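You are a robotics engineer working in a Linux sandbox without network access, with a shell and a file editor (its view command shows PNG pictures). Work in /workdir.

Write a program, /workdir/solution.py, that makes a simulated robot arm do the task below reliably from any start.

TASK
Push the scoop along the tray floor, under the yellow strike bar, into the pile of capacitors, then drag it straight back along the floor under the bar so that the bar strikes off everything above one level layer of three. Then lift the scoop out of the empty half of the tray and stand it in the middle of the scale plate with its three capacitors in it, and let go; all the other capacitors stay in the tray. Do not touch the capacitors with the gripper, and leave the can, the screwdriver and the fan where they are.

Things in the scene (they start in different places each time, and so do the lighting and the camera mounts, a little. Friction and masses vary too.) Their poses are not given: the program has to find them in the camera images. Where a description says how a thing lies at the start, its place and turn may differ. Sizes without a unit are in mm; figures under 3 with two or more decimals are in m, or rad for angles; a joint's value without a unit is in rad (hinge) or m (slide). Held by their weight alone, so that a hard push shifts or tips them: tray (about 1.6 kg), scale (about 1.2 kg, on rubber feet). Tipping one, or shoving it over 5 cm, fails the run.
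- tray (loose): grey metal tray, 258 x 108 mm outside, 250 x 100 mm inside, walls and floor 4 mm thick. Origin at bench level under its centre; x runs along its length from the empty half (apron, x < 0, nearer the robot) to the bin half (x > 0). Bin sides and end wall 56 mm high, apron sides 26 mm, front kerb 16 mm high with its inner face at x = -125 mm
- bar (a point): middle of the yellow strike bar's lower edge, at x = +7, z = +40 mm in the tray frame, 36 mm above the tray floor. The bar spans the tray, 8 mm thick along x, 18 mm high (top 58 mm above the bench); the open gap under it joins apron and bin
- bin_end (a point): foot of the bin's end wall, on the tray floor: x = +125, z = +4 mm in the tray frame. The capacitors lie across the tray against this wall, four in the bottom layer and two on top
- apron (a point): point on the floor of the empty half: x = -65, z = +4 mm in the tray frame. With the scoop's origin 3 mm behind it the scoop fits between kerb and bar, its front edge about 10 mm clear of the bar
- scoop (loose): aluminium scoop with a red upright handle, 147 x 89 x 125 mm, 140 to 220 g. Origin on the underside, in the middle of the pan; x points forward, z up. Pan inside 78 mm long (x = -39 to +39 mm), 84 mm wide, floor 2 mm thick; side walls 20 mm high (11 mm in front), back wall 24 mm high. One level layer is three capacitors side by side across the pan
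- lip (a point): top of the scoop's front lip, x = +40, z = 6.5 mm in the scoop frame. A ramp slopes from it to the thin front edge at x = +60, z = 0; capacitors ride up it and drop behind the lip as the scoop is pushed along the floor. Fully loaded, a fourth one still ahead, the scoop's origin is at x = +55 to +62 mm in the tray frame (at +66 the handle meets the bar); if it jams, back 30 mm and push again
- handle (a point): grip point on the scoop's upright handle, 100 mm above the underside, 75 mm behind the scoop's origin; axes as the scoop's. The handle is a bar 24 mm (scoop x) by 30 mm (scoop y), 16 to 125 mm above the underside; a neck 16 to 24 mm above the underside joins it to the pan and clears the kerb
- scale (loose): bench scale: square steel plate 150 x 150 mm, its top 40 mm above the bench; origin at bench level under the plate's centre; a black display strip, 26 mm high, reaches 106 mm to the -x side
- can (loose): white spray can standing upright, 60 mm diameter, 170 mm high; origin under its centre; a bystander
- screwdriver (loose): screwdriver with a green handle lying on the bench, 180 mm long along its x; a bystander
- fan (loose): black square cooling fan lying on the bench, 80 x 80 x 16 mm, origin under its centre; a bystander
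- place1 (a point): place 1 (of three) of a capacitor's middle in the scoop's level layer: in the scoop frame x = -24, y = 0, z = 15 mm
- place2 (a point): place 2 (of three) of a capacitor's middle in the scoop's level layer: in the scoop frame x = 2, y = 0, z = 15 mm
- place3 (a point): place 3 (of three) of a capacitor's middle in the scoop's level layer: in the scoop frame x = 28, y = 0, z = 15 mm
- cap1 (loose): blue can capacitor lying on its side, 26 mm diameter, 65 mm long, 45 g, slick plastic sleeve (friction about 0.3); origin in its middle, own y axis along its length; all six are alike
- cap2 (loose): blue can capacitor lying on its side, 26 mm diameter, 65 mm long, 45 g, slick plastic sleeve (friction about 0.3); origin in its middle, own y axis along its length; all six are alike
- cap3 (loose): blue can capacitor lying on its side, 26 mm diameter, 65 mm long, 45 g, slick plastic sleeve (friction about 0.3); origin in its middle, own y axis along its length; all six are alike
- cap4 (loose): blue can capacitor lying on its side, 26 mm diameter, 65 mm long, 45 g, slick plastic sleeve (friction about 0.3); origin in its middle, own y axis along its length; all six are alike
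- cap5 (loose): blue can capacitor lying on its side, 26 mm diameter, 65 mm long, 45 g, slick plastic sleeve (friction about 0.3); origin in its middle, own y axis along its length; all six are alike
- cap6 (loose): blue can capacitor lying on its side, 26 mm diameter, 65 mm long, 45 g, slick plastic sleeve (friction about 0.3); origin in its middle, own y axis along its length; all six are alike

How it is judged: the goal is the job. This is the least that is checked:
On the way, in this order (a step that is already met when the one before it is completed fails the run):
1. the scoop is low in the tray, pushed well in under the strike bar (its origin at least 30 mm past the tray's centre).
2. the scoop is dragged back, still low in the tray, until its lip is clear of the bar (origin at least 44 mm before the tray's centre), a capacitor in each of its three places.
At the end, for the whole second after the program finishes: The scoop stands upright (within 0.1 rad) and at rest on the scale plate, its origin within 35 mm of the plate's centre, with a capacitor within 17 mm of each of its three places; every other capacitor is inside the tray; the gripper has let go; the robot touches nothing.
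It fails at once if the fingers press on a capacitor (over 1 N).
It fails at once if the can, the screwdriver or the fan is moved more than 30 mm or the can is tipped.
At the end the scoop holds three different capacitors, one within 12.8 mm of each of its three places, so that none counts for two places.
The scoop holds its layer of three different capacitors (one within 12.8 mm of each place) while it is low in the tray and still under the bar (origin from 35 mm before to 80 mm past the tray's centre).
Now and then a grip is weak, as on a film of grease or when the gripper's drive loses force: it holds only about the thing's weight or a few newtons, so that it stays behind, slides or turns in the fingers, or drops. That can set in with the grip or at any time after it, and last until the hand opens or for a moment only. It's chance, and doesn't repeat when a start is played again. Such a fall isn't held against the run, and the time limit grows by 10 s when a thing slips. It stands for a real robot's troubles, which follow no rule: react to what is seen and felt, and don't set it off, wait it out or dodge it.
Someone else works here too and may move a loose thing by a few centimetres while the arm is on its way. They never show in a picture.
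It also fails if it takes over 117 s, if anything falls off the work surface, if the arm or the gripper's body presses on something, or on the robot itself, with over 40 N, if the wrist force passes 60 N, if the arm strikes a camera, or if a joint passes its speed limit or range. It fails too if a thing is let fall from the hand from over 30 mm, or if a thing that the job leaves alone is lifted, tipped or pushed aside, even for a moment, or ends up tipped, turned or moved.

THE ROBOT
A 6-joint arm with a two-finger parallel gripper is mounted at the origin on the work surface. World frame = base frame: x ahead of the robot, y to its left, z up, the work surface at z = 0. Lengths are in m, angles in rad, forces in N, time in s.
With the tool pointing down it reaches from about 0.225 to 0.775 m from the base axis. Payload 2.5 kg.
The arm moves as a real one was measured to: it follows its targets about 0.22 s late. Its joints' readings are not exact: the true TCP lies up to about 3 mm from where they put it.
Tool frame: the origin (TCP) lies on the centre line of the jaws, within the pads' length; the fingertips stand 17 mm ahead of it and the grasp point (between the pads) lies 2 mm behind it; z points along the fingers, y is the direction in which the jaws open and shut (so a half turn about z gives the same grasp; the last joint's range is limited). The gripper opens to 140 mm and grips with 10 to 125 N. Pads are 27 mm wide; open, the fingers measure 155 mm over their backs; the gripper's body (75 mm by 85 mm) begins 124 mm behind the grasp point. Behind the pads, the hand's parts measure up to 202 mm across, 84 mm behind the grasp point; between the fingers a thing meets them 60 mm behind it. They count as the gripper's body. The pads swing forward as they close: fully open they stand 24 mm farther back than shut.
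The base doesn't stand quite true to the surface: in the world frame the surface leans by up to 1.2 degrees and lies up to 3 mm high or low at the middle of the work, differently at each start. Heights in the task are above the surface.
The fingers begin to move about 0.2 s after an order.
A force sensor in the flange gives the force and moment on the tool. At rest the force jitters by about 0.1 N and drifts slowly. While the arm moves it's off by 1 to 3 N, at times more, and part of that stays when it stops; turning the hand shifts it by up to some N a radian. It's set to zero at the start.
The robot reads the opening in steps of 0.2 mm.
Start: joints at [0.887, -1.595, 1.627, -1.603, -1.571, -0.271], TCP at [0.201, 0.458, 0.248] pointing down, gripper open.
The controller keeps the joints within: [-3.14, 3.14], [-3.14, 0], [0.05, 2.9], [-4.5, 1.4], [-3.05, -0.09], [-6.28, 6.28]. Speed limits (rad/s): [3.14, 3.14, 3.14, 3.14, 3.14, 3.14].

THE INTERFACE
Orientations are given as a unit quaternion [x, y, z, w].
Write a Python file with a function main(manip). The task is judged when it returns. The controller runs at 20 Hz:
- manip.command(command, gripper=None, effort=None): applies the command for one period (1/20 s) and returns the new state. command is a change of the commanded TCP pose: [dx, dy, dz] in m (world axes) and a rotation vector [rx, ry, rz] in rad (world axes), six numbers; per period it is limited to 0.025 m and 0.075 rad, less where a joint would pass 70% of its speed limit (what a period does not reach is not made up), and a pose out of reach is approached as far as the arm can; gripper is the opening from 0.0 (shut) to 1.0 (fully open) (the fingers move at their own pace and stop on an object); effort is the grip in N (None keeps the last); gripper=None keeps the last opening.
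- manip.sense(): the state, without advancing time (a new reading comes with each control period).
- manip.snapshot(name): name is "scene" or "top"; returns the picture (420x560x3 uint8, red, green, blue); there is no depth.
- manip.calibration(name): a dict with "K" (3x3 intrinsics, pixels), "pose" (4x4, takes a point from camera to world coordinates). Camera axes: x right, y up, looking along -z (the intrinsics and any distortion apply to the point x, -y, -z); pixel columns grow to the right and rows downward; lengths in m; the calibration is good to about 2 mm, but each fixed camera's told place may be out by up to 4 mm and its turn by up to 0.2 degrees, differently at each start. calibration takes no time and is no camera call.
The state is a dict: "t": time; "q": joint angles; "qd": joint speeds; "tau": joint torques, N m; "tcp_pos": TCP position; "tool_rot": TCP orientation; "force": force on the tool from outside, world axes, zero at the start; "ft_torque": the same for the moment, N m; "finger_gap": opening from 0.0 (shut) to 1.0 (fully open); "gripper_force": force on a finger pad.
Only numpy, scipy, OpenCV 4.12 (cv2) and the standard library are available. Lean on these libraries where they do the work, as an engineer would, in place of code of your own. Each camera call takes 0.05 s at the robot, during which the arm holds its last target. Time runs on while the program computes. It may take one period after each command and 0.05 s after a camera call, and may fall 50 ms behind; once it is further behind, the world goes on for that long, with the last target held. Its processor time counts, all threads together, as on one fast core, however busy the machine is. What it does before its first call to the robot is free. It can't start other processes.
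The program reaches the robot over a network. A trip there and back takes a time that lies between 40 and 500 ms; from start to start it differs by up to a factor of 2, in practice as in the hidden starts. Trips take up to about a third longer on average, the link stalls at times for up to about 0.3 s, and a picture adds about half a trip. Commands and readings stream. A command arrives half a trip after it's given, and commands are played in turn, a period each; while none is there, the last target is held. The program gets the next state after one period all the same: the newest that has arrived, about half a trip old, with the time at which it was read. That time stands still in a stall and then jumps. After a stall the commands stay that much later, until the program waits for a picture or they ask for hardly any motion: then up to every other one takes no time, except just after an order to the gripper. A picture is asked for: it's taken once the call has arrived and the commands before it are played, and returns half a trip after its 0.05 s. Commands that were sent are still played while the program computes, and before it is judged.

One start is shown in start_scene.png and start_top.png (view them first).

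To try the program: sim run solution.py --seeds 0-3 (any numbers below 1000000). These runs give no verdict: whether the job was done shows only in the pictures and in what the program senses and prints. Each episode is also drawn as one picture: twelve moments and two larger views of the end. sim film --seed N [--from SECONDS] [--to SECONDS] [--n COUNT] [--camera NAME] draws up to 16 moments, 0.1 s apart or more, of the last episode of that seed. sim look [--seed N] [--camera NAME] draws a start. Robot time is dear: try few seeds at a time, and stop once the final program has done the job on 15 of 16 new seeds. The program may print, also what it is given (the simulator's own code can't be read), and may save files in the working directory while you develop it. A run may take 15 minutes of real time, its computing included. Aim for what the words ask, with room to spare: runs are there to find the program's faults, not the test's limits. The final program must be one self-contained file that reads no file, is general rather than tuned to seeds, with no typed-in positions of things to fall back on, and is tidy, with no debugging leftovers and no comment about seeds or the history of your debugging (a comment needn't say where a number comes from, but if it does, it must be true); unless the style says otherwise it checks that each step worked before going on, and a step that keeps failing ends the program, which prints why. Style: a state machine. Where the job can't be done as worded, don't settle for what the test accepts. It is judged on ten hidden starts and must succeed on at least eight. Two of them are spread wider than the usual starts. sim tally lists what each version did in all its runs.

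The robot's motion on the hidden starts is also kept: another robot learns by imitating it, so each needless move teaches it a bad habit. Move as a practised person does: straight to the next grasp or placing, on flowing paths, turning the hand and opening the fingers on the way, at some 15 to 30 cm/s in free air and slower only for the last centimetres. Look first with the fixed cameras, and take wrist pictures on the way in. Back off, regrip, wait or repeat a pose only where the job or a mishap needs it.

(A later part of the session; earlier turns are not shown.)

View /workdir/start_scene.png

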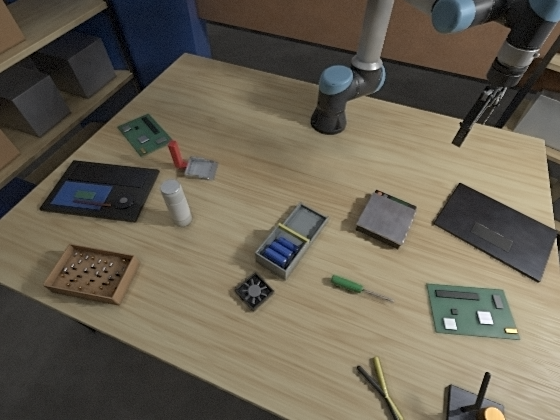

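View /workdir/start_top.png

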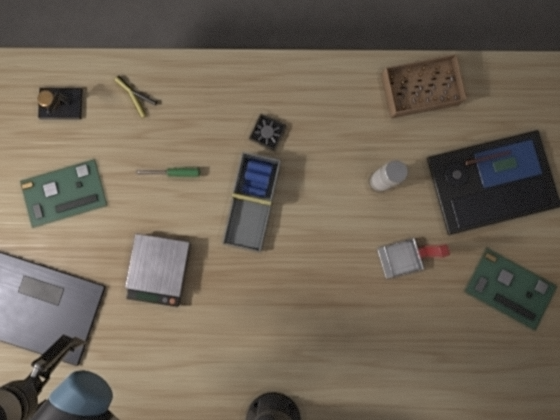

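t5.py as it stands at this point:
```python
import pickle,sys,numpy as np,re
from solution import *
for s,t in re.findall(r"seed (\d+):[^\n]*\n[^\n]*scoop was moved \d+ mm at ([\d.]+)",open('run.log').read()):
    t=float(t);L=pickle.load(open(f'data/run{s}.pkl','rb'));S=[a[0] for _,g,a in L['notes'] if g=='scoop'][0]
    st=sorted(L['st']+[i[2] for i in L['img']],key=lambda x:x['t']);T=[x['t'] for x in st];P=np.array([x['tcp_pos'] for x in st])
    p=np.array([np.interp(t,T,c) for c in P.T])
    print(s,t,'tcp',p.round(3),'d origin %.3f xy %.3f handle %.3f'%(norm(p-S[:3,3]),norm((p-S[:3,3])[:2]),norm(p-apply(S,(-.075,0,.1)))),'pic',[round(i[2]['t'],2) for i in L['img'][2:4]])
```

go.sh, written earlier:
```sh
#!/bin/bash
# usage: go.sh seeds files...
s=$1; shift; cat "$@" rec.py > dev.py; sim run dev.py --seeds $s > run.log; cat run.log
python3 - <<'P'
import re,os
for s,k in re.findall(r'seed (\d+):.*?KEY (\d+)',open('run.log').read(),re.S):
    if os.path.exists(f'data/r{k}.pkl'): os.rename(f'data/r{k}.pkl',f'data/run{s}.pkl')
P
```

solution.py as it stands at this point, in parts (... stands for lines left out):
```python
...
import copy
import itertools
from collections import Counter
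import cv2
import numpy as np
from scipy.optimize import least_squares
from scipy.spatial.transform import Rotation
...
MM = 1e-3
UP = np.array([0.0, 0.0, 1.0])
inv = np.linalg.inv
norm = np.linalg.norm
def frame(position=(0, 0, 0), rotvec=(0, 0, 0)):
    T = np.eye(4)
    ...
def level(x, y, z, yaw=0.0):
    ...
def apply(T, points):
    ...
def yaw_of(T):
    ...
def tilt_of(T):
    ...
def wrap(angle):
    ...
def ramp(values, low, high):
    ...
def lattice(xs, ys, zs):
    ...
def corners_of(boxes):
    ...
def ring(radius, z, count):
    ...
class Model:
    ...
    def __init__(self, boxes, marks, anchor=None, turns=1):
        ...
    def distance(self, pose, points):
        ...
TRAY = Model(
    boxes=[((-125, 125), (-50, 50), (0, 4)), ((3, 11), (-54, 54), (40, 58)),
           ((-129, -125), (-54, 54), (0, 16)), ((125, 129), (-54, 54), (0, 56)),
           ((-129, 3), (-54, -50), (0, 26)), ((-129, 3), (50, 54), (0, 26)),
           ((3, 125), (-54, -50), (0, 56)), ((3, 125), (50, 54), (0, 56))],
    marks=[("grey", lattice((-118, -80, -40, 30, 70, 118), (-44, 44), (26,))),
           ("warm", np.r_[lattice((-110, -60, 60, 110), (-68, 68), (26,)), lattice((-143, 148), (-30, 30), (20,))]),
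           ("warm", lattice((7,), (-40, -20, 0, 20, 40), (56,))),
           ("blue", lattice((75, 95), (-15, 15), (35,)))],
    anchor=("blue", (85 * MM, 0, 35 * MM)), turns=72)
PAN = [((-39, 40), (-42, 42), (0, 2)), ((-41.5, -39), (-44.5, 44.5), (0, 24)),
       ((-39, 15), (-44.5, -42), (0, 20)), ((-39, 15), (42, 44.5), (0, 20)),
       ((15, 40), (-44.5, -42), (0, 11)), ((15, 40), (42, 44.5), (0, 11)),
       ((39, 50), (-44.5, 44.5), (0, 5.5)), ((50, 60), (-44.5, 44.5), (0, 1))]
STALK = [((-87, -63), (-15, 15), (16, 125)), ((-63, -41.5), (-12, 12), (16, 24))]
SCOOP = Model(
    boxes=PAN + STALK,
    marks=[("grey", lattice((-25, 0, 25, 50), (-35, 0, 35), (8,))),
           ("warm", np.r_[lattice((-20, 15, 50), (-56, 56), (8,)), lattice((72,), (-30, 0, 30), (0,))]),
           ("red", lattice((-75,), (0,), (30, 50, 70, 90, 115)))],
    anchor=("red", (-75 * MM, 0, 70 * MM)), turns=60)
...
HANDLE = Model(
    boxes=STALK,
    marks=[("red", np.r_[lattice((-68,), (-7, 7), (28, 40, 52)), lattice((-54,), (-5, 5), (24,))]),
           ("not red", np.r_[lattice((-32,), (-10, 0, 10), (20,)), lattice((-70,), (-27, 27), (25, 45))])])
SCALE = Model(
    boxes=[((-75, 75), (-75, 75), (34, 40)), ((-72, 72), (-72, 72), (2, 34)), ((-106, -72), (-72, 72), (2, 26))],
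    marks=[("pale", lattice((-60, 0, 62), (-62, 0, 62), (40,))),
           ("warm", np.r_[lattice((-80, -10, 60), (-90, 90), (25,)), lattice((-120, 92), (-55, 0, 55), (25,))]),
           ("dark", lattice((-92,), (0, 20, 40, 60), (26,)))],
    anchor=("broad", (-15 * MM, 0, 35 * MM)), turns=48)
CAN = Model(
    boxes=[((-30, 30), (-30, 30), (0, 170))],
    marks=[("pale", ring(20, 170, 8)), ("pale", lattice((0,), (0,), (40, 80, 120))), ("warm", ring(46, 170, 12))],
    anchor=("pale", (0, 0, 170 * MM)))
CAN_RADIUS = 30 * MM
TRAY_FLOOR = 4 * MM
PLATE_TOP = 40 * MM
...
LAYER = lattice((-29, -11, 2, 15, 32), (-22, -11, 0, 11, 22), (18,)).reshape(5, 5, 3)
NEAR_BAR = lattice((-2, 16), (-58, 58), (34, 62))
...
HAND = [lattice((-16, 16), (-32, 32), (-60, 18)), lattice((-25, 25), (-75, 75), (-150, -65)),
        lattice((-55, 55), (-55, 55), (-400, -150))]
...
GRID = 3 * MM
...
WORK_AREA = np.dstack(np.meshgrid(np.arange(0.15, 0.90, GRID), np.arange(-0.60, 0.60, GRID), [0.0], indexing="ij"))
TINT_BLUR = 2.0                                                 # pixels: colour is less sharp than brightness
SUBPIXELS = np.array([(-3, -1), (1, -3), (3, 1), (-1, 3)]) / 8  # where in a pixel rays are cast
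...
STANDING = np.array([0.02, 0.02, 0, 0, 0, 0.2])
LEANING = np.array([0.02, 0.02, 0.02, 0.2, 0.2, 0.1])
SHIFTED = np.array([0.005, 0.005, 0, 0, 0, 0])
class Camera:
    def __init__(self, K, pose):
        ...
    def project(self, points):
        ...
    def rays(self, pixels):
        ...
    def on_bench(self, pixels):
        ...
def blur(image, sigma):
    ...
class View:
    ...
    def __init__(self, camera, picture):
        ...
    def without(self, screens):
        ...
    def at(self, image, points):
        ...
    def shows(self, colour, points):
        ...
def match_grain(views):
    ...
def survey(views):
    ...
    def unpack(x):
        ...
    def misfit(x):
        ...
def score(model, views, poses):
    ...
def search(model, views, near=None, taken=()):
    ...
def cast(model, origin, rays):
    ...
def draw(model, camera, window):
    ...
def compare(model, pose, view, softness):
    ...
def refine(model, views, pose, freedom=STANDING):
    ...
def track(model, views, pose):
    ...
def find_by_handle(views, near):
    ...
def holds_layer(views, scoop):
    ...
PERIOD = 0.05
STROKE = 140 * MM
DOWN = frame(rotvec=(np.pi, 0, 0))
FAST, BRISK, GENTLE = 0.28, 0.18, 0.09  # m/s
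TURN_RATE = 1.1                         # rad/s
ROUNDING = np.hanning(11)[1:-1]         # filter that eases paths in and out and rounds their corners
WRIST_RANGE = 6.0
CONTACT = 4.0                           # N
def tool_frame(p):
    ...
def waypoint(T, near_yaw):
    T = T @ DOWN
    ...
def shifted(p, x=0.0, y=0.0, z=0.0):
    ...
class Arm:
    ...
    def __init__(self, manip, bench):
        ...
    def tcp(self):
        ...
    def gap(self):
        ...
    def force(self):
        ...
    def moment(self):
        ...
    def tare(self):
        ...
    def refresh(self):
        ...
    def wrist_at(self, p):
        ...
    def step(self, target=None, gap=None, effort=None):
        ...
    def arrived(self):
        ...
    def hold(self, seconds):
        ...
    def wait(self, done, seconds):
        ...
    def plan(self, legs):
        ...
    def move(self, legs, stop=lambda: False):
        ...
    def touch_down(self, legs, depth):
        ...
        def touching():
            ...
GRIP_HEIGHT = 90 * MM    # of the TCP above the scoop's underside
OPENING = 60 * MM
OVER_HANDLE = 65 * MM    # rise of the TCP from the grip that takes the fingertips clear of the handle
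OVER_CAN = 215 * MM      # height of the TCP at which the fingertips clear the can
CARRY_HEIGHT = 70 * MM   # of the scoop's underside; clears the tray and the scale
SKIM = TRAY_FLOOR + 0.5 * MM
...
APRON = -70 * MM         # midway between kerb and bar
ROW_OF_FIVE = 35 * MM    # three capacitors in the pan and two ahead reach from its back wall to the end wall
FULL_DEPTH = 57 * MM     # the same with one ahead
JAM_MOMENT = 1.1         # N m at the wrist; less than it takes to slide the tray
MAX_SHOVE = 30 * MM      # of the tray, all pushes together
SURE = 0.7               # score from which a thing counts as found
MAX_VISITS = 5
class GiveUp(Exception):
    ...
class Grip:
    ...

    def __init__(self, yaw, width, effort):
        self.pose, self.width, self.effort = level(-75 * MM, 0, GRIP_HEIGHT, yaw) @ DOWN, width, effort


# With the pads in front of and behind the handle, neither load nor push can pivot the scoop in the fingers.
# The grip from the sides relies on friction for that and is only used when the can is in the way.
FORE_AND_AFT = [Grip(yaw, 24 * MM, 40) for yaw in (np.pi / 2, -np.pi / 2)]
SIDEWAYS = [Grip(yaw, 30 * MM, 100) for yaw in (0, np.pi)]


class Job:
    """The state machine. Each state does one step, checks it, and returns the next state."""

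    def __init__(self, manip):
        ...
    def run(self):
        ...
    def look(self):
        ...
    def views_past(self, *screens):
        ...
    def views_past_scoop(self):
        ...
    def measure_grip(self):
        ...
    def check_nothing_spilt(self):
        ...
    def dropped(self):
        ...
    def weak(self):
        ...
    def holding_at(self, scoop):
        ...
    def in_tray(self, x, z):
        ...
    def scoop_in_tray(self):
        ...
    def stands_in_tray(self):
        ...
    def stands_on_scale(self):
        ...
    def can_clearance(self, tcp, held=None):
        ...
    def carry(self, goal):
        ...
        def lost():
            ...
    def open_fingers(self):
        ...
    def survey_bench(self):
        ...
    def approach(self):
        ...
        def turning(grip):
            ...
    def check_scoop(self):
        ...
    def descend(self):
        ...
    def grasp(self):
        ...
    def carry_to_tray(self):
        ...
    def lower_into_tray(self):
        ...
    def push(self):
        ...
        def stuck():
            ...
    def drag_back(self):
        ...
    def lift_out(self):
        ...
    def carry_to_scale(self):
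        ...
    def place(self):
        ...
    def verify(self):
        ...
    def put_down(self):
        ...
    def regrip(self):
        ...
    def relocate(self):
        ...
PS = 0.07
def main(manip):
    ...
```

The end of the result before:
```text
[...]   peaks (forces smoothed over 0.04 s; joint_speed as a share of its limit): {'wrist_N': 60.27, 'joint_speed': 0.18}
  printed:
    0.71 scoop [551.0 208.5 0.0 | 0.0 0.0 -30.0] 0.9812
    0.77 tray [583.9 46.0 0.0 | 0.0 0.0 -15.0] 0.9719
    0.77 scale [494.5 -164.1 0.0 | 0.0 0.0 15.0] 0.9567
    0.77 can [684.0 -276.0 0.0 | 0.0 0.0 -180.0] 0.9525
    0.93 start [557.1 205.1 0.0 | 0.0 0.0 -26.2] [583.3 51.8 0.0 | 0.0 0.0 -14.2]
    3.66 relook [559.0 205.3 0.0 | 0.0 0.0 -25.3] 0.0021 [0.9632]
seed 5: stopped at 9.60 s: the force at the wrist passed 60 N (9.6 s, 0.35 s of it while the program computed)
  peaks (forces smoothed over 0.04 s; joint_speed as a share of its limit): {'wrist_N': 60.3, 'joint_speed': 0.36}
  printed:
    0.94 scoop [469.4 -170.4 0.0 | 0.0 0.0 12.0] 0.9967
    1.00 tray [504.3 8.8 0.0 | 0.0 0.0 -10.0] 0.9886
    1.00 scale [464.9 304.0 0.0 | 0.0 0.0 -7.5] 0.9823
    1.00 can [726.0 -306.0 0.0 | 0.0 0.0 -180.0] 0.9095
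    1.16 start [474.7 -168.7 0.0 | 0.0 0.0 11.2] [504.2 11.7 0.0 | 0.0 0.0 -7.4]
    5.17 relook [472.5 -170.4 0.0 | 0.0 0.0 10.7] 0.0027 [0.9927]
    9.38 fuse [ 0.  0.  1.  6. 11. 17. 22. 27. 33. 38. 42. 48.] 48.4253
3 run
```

```bash
cd /workdir; sed -i 's/Grip(yaw, 24 \* MM, 40)/Grip(yaw, 24 * MM, 20)/' solution.py; sed -i 's/>48/>38/;s/range(70)/range(90)/' fuse.py; ./go.sh 4-5 solution.py fuse.py| grep -e seed -e peaks -e fuse
```

```text
seed 4: ran (9.24 s, 0.33 s of it while the program computed)
  peaks (forces smoothed over 0.04 s; joint_speed as a share of its limit): {'wrist_N': 55.19, 'joint_speed': 0.18}
    5.34 STATE _fuse
    7.63 fuse [-0. -0.  2.  7. 12. 18. 23. 28. 32. 36.] 38.7317
seed 5: ran (11.29 s, 0.32 s of it while the program computed)
  peaks (forces smoothed over 0.04 s; joint_speed as a share of its limit): {'wrist_N': 46.36, 'joint_speed': 0.36}
    6.78 STATE _fuse
    9.63 fuse [ 0.  0.  1.  5. 10. 16. 22. 26. 28. 34. 35. 34. 35.] 39.3572
seed 4 drawn, picture: /workdir/pics/film_35_4.png
seed 5 drawn, picture: /workdir/pics/film_35_5.png
```

```bash
cd /workdir; sed -i 's/Grip(yaw, 24 \* MM, 20)/Grip(yaw, 24 * MM, 40)/' solution.py; ./go.sh 9-16 solution.py | grep -v -e STATE -e KEY -e bench -e drawn -e printed -e rooms; python3 t5.py
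```

```text
seed 9: ran (27.99 s, 0.71 s of it while the program computed)
  peaks (forces smoothed over 0.04 s; joint_speed as a share of its limit): {'wrist_N': 12.31, 'joint_speed': 0.21}; upsets: ['scoop was moved 22 mm at 3.9 s']
    0.88 scoop [610.2 194.6 0.0 | 0.0 0.0 96.0] 0.9753
    0.93 tray [480.3 -110.8 0.0 | 0.0 0.0 10.0] 0.9888
    0.93 scale [398.5 -381.9 0.0 | 0.0 0.0 -15.0] 0.9703
    0.93 can [726.0 294.0 0.0 | 0.0 0.0 -180.0] 0.9542
    1.10 start [608.7 197.6 0.0 | 0.0 0.0 96.3] [474.2 -111.1 0.0 | 0.0 0.0 9.4]
    4.58 relook [589.3 186.2 0.0 | 0.0 0.0 96.5] 0.0224 [0.9687]
    9.46 grip [10.7 8.3 0.0 | -0.0 0.0 0.0] 0.9796 0.9934 [-0.0 7.2 -3.7 | 4.6 0.0 0.0]
    9.55 tray [474.8 -110.9 0.0 | 0.0 0.0 9.6] [-75.0 0.3 94.0 | 180.0 -4.6 -90.0] [0.9918]
    12.70 touch True 0.0026
    16.65 jam [np.float64(0.03286072461529198), np.float64(0.03452404379923557), np.float64(0.03452404379923557)] 0.041
    20.03 grip [3.3 4.2 0.0 | -0.0 0.0 0.0] 0.9897 0.9932 [0.0 0.0 -4.0 | -0.0 0.0 0.0]
    20.03 layer [0.9905 1.     1.     1.     1.    ] [1. 1. 1. 1. 1.]
    20.14 scale [399.3 -375.5 0.0 | 0.0 0.0 -15.1]
    22.63 grip [-0.1 -0.6 0.0 | -0.0 0.0 -0.0] 0.9934 0.9934 [0.0 0.0 0.0 | -0.0 0.0 -0.0]
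    22.73 scale [399.1 -375.1 0.0 | 0.0 0.0 -15.2] [0.9217] [0.9198]
    24.23 touch True [399.3 -375.5 43.2 | -0.0 0.0 9.6]
    26.56 final [-3.7 -3.2 43.2 | -0.0 0.0 24.7] [0.9866]
    26.56 layer [0.7733 1.     1.     1.     1.    ] [1. 1. 1. 1. 1.]
    26.56 spilt 0
    The scoop stands on the scale with three capacitors.
seed 10: ran (26.77 s, 0.72 s of it while the program computed)
  peaks (forces smoothed over 0.04 s; joint_speed as a share of its limit): {'wrist_N': 14.84, 'joint_speed': 0.19}
    0.86 scoop [569.3 354.8 0.0 | 0.0 0.0 -18.0] 0.8915
    0.86 tray [528.3 50.8 0.0 | 0.0 0.0 -10.0] 0.9597
    0.92 scale [590.5 -255.9 0.0 | 0.0 0.0 -15.0] 0.9505
    0.92 can [708.0 318.0 0.0 | 0.0 0.0 -180.0] 0.8082
    1.07 start [570.7 351.9 0.0 | 0.0 0.0 -14.7] [526.3 55.0 0.0 | 0.0 0.0 -12.1]
    3.75 relook [587.7 346.5 0.0 | 0.0 0.0 -14.7] 0.0179 [0.9127]
    8.27 grip [0.6 2.0 0.0 | -0.0 0.0 0.0] 0.8735 0.9063 [-0.0 5.0 -4.0 | -0.0 0.0 0.0]
    8.37 tray [526.6 55.4 0.0 | 0.0 0.0 -12.4] [-75.0 -2.0 90.0 | 180.0 0.0 90.0] [0.9381]
    10.97 touch True 0.0007
    13.27 jam [np.float64(0.0348303508131458), np.float64(0.03632785380206942), np.float64(0.03632785380206942)] 0.041
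    16.68 grip [0.7 2.6 -0.0 | 0.0 0.0 -0.0] 0.9337 0.9342 [-0.0 -2.3 -3.9 | -4.6 0.0 0.0]
    16.68 layer [0.7106 1.     1.     1.     1.    ] [1. 1. 1. 1. 1.]
    16.80 scale [589.6 -249.9 0.0 | 0.0 0.0 -11.9]
    19.57 grip [-2.3 -6.1 0.0 | 0.0 0.0 -0.0] 0.7598 0.9566 [0.0 5.0 0.0 | 0.0 0.0 -0.0]
    19.67 scale [590.9 -249.2 0.0 | 0.0 0.0 -11.4] [0.8673] [0.8608]
    23.02 touch True [589.7 -250.0 40.2 | -0.0 -0.0 -12.4]
    25.33 final [-0.3 -9.7 40.2 | -0.0 -0.0 -0.5] [0.8482]
    25.33 layer [0.997 1.    1.    1.    1.   ] [1. 1. 1. 1. 1.]
    25.33 spilt 0
    The scoop stands on the scale with three capacitors.
seed 11: ran (24.54 s, 0.74 s of it while the program computed)
  peaks (forces smoothed over 0.04 s; joint_speed as a share of its limit): {'wrist_N': 13.27, 'joint_speed': 0.48}
    0.72 scoop [534.5 309.5 0.0 | 0.0 0.0 -66.0] 0.9195
    0.79 tray [551.3 28.6 0.0 | 0.0 0.0 5.0] 0.9902
    0.79 scale [579.0 -348.0 0.0 | 0.0 0.0 0.0] 0.9955
    0.79 can [684.0 264.0 0.0 | 0.0 0.0 -180.0] 0.9011
    0.97 start [539.4 306.4 0.0 | 0.0 0.0 -61.1] [548.5 28.3 0.0 | 0.0 0.0 5.5]
    3.55 relook [541.1 306.8 0.0 | 0.0 0.0 -59.2] 0.0023 [0.9828]
    8.04 grip [-0.3 5.7 0.0 | -0.0 0.0 -0.0] 0.9934 0.9934 [0.0 5.0 0.0 | -0.0 0.0 -0.0]
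    8.14 tray [548.5 28.5 0.0 | 0.0 0.0 5.4] [-75.0 -5.7 90.0 | 180.0 0.0 90.0] [0.9927]
    10.49 touch True 0.0012
    12.89 jam [np.float64(0.03851763805996415), np.float64(0.039110121943421755), np.float64(0.039110121943421755)] 0.041
    16.18 grip [-3.3 -0.5 0.0 | 0.0 0.0 -0.0] 0.9933 0.9907 [0.0 -2.3 -0.2 | -4.6 0.0 -0.0]
    16.23 layer [1. 1. 1. 1. 1.] [1. 1. 1. 1. 1.]
    16.30 scale [578.8 -344.6 0.0 | 0.0 0.0 -4.9]
    18.99 grip [-3.7 -2.7 0.0 | -0.0 0.0 -0.0] 0.9368 0.9876 [0.0 5.0 0.0 | -0.0 0.0 -0.0]
    19.09 scale [578.8 -344.5 0.0 | 0.0 0.0 -5.0] [0.9072] [0.9078]
    21.05 touch True [578.9 -344.7 41.5 | -0.0 -0.0 5.4]
    23.14 final [-2.4 -0.8 41.5 | -0.0 -0.0 10.3] [0.9437]
    23.14 layer [1. 1. 1. 1. 1.] [1. 1. 1. 1. 1.]
    23.14 spilt 0
    The scoop stands on the scale with three capacitors.
seed 12: ran (30.68 s, 0.72 s of it while the program computed)
  peaks (forces smoothed over 0.04 s; joint_speed as a share of its limit): {'wrist_N': 13.09, 'joint_speed': 0.41}
    1.13 scoop [514.5 -211.0 0.0 | 0.0 0.0 120.0] 0.9783
    1.19 tray [522.3 -33.2 0.0 | 0.0 0.0 -10.0] 0.9836
    1.19 scale [596.9 158.0 0.0 | 0.0 0.0 7.5] 0.9873
    1.19 can [648.0 -318.0 0.0 | 0.0 0.0 -180.0] 0.9516
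    1.36 start [517.6 -205.4 0.0 | 0.0 0.0 122.1] [518.8 -27.7 0.0 | 0.0 0.0 -11.2]
    5.88 relook [511.7 -210.1 0.0 | 0.0 0.0 123.4] 0.0075 [0.8867]
    11.84 grip [-1.0 1.1 0.0 | 0.0 0.0 -0.0] 0.9929 0.9934 [-5.0 -0.0 -4.0 | 0.0 0.0 -0.0]
    11.97 tray [518.9 -27.8 0.0 | 0.0 0.0 -11.2] [-74.0 0.0 90.0 | 180.0 0.0 0.0] [0.97]
    14.53 touch True 0.0015
    16.93 jam [np.float64(0.03478558573801882), np.float64(0.036110659424429564), np.float64(0.036110659424429564)] 0.041
    20.72 grip [-1.1 4.5 0.0 | 0.0 0.0 0.0] 0.9803 0.9934 [2.1 -0.0 6.2 | -0.0 -4.6 0.0]
    20.72 layer [1. 1. 1. 1. 1.] [1. 1. 1. 1. 1.]
    20.80 scale [603.1 161.3 0.0 | 0.0 0.0 9.0]
    23.49 grip [-0.4 0.1 0.0 | -0.0 0.0 -0.0] 0.9934 0.9934 [-7.5 0.0 -5.5 | 0.0 4.6 -0.0]
    23.59 scale [603.0 160.9 0.0 | 0.0 0.0 9.1] [0.868] [0.8696]
    26.43 touch True [603.1 161.2 40.0 | -0.0 -0.0 -11.2]
    29.20 final [-6.0 1.7 40.0 | -0.0 -0.0 -20.1] [0.9918]
    29.20 layer [0.2201 1.     1.     1.     1.    ] [0.9928 1.     1.     1.     1.    ]
    29.20 spilt 0
    The scoop stands on the scale with three capacitors.
seed 13: ran (26.57 s, 0.67 s of it while the program computed)
  peaks (forces smoothed over 0.04 s; joint_speed as a share of its limit): {'wrist_N': 13.36, 'joint_speed': 0.25}; upsets: ['scoop was moved 32 mm at 3.9 s']
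    0.82 scoop [512.4 -235.4 0.0 | 0.0 0.0 -102.0] 0.9484
    0.89 tray [594.3 26.8 0.0 | 0.0 0.0 -10.0] 0.9912
    0.89 scale [518.9 232.0 0.0 | 0.0 0.0 -7.5] 0.9049
    0.89 can [714.0 -264.0 0.0 | 0.0 0.0 -180.0] 0.9601
    1.05 start [511.4 -237.4 0.0 | 0.0 0.0 -98.8] [593.0 29.4 0.0 | 0.0 0.0 -8.2]
    5.01 relook [497.0 -263.7 0.0 | 0.0 0.0 -92.9] 0.0305 [0.9019]
    9.84 grip [-0.1 2.3 0.0 | 0.0 0.0 0.0] 0.9823 0.9929 [-0.0 7.2 -3.7 | 4.6 0.0 0.0]
    9.93 tray [593.1 29.1 0.0 | 0.0 0.0 -8.1] [-75.0 -2.3 90.0 | 180.0 0.0 90.0] [0.967]
    12.39 touch True 0.0011
    14.68 jam [np.float64(0.03508753937124541), np.float64(0.03601159176653444), np.float64(0.03601159176653444)] 0.041
    18.14 grip [-1.1 6.1 -0.0 | 0.0 0.0 -0.0] 0.9934 0.9934 [0.0 7.3 0.5 | 4.6 0.0 0.0]
    18.14 layer [0.6909 0.8918 1.     1.     1.    ] [1. 1. 1. 1. 1.]
    18.21 scale [519.1 232.6 0.0 | 0.0 0.0 -15.4]
    20.41 grip [0.7 -3.4 0.0 | 0.0 0.0 -0.0] 0.9934 0.9934 [0.0 -7.3 -0.4 | -4.6 0.0 -0.0]
    20.52 scale [519.1 232.0 0.0 | 0.0 0.0 -15.2] [0.945] [0.9447]
    22.77 touch True [519.0 232.6 41.1 | -0.0 0.0 -8.1]
    25.14 final [-4.3 0.3 41.1 | -0.0 0.0 7.3] [0.9934]
    25.14 layer [0.9751 1.     1.     1.     1.    ] [1. 1. 1. 1. 1.]
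    25.14 spilt 0
    The scoop stands on the scale with three capacitors.
seed 14: ran (25.97 s, 0.65 s of it while the program computed)
  peaks (forces smoothed over 0.04 s; joint_speed as a share of its limit): {'wrist_N': 12.59, 'joint_speed': 0.3}
    0.74 scoop [543.4 196.2 0.0 | 0.0 0.0 -174.0] 0.9553
    0.79 tray [570.3 3.2 0.0 | 0.0 0.0 10.0] 0.9884
    0.79 scale [495.0 -270.0 0.0 | 0.0 0.0 0.0] 0.9591
    0.79 can [702.0 -264.0 0.0 | 0.0 0.0 -180.0] 0.9521
    0.95 start [538.8 194.6 0.0 | 0.0 0.0 -173.2] [565.7 2.6 0.0 | 0.0 0.0 12.7]
    4.10 relook [536.6 194.1 0.0 | 0.0 0.0 -172.7] 0.0023 [0.9388]
    10.08 grip [1.5 4.6 0.0 | -0.0 0.0 -0.0] 0.9928 0.9934 [0.0 7.2 0.3 | 4.6 0.0 -0.0]
    10.18 tray [565.5 3.7 0.0 | 0.0 0.0 12.5] [-75.0 -4.6 90.0 | 180.0 0.0 -90.0] [0.9947]
    12.38 touch True 0.0016
    14.68 jam [np.float64(0.036166676815949886), np.float64(0.03705135475199994), np.float64(0.03705135475199994)] 0.041
    18.01 grip [-2.1 -0.5 -0.0 | 0.0 0.0 -0.0] 0.9933 0.9924 [-0.0 2.3 0.7 | 4.6 0.0 -0.0]
    18.01 layer [0.9971 1.     1.     1.     1.    ] [1. 1. 1. 1. 1.]
    18.08 scale [495.6 -267.2 0.0 | 0.0 0.0 -5.2]
    20.42 grip [-1.8 2.4 -0.0 | -0.0 0.0 0.0] 0.9934 0.9934 [0.0 -2.3 -0.0 | -4.6 0.0 0.0]
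    20.52 scale [495.3 -267.0 0.0 | 0.0 0.0 -5.3] [0.9332] [0.9323]
    22.43 touch True [495.5 -267.1 41.4 | 0.0 0.0 12.5]
    24.57 final [-4.1 -2.3 41.4 | 0.0 0.0 17.8] [0.9932]
    24.57 layer [1. 1. 1. 1. 1.] [1. 1. 1. 1. 1.]
    24.57 spilt 0
    The scoop stands on the scale with three capacitors.
seed 15: ran (29.12 s, 0.72 s of it while the program computed)
  peaks (forces smoothed over 0.04 s; joint_speed as a share of its limit): {'wrist_N': 16.89, 'joint_speed': 0.33}
    0.82 scoop [546.7 -294.8 0.0 | 0.0 0.0 162.0] 0.9484
    0.88 tray [505.9 -20.0 0.0 | 0.0 0.0 -15.0] 0.979
    0.88 scale [374.5 338.1 0.0 | 0.0 0.0 -15.0] 0.9189
    0.88 can [660.0 258.0 0.0 | 0.0 0.0 -180.0] 0.9698
    1.07 start [547.4 -295.4 0.0 | 0.0 0.0 165.1] [503.0 -17.7 0.0 | 0.0 0.0 -15.7]
    5.65 relook [546.3 -296.9 0.0 | 0.0 0.0 163.8] 0.0021 [0.9117]
    11.81 grip [-0.1 1.3 0.0 | -0.0 0.0 0.0] 0.9914 0.9927 [-0.0 -2.2 0.3 | -4.6 0.0 0.0]
    11.91 tray [503.1 -17.8 0.0 | 0.0 0.0 -15.7] [-75.0 -1.3 90.0 | 180.0 0.0 -90.0] [0.9676]
    14.46 touch True 0.0008
    16.81 jam [np.float64(0.03654823379982444), np.float64(0.03759967089878899), np.float64(0.03759967089878899)] 0.041
    20.23 grip [0.3 4.7 0.0 | 0.0 0.0 -0.0] 0.9819 0.9928 [0.0 -2.3 -3.8 | -4.6 0.0 0.0]
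    20.23 layer [0.6797 1.     1.     1.     1.    ] [1. 1. 1. 1. 1.]
    20.30 scale [377.9 336.9 0.0 | 0.0 0.0 -11.4]
    22.97 grip [0.9 -5.6 0.0 | 0.0 0.0 0.0] 0.9934 0.9934 [0.0 -7.3 -0.2 | -4.6 0.0 0.0]
    23.07 scale [376.9 336.9 0.0 | 0.0 0.0 -11.3] [0.9196] [0.8839]
    25.43 touch True [378.0 336.9 40.4 | 0.0 -0.0 -15.7]
    27.70 final [-4.5 0.5 40.4 | 0.0 -0.0 -4.3] [0.9934]
    27.70 layer [0.9389 1.     1.     1.     1.    ] [1. 1. 1. 1. 1.]
    27.70 spilt 0
    The scoop stands on the scale with three capacitors.
seed 16: ran (19.84 s, 0.52 s of it while the program computed)
  peaks (forces smoothed over 0.04 s; joint_speed as a share of its limit): {'wrist_N': 19.6, 'joint_speed': 0.37}; upsets: ['scoop was moved 20 mm at 3.1 s']
    1.17 scoop [547.7 243.8 0.0 | 0.0 0.0 -42.0] 0.9929
    1.23 tray [503.3 -22.6 0.0 | 0.0 0.0 -5.0] 0.9911
    1.23 scale [415.9 -348.3 0.0 | 0.0 0.0 22.5] 0.8733
    1.23 can [702.0 318.0 0.0 | 0.0 0.0 -180.0] 0.9519
    1.40 start [547.4 242.6 0.0 | 0.0 0.0 -38.6] [498.9 -17.8 0.0 | 0.0 0.0 -5.2]
    4.31 relook [568.0 238.7 0.0 | 0.0 0.0 -37.3] 0.021 [0.9921]
    9.49 grip [1.6 4.1 -0.0 | 0.0 0.0 -0.0] 0.9934 0.9934 [0.0 5.0 -0.0 | 0.0 0.0 -0.0]
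    9.58 tray [499.4 -16.0 0.0 | 0.0 0.0 -5.6] [-75.0 -4.1 90.0 | 180.0 0.0 90.0] [0.9799]
    12.04 touch True 0.002
    12.54 jam [np.float64(-0.06907447276980186), np.float64(-0.06902419542212261)] -0.0525
    15.43 jam [np.float64(0.02800649971443743), np.float64(0.029235021490897864), np.float64(0.029235021490897864)] 0.041
    18.13 jam [np.float64(0.010650107181534973), np.float64(0.014214906571064598)] 0.041
    Stopped: the scoop keeps jamming, and another push would move the tray too far
8 run
9 3.9 tcp [0.614 0.127 0.19 ] d origin 0.202 xy 0.068 handle 0.090 pic [4.52, 8.95]
13 3.9 tcp [ 0.475 -0.066  0.221] d origin 0.281 xy 0.173 handle 0.163 pic [5.01, 9.35]
16 3.1 tcp [0.4   0.344 0.224] d origin 0.286 xy 0.179 handle 0.162 pic [4.25, 8.81]
```

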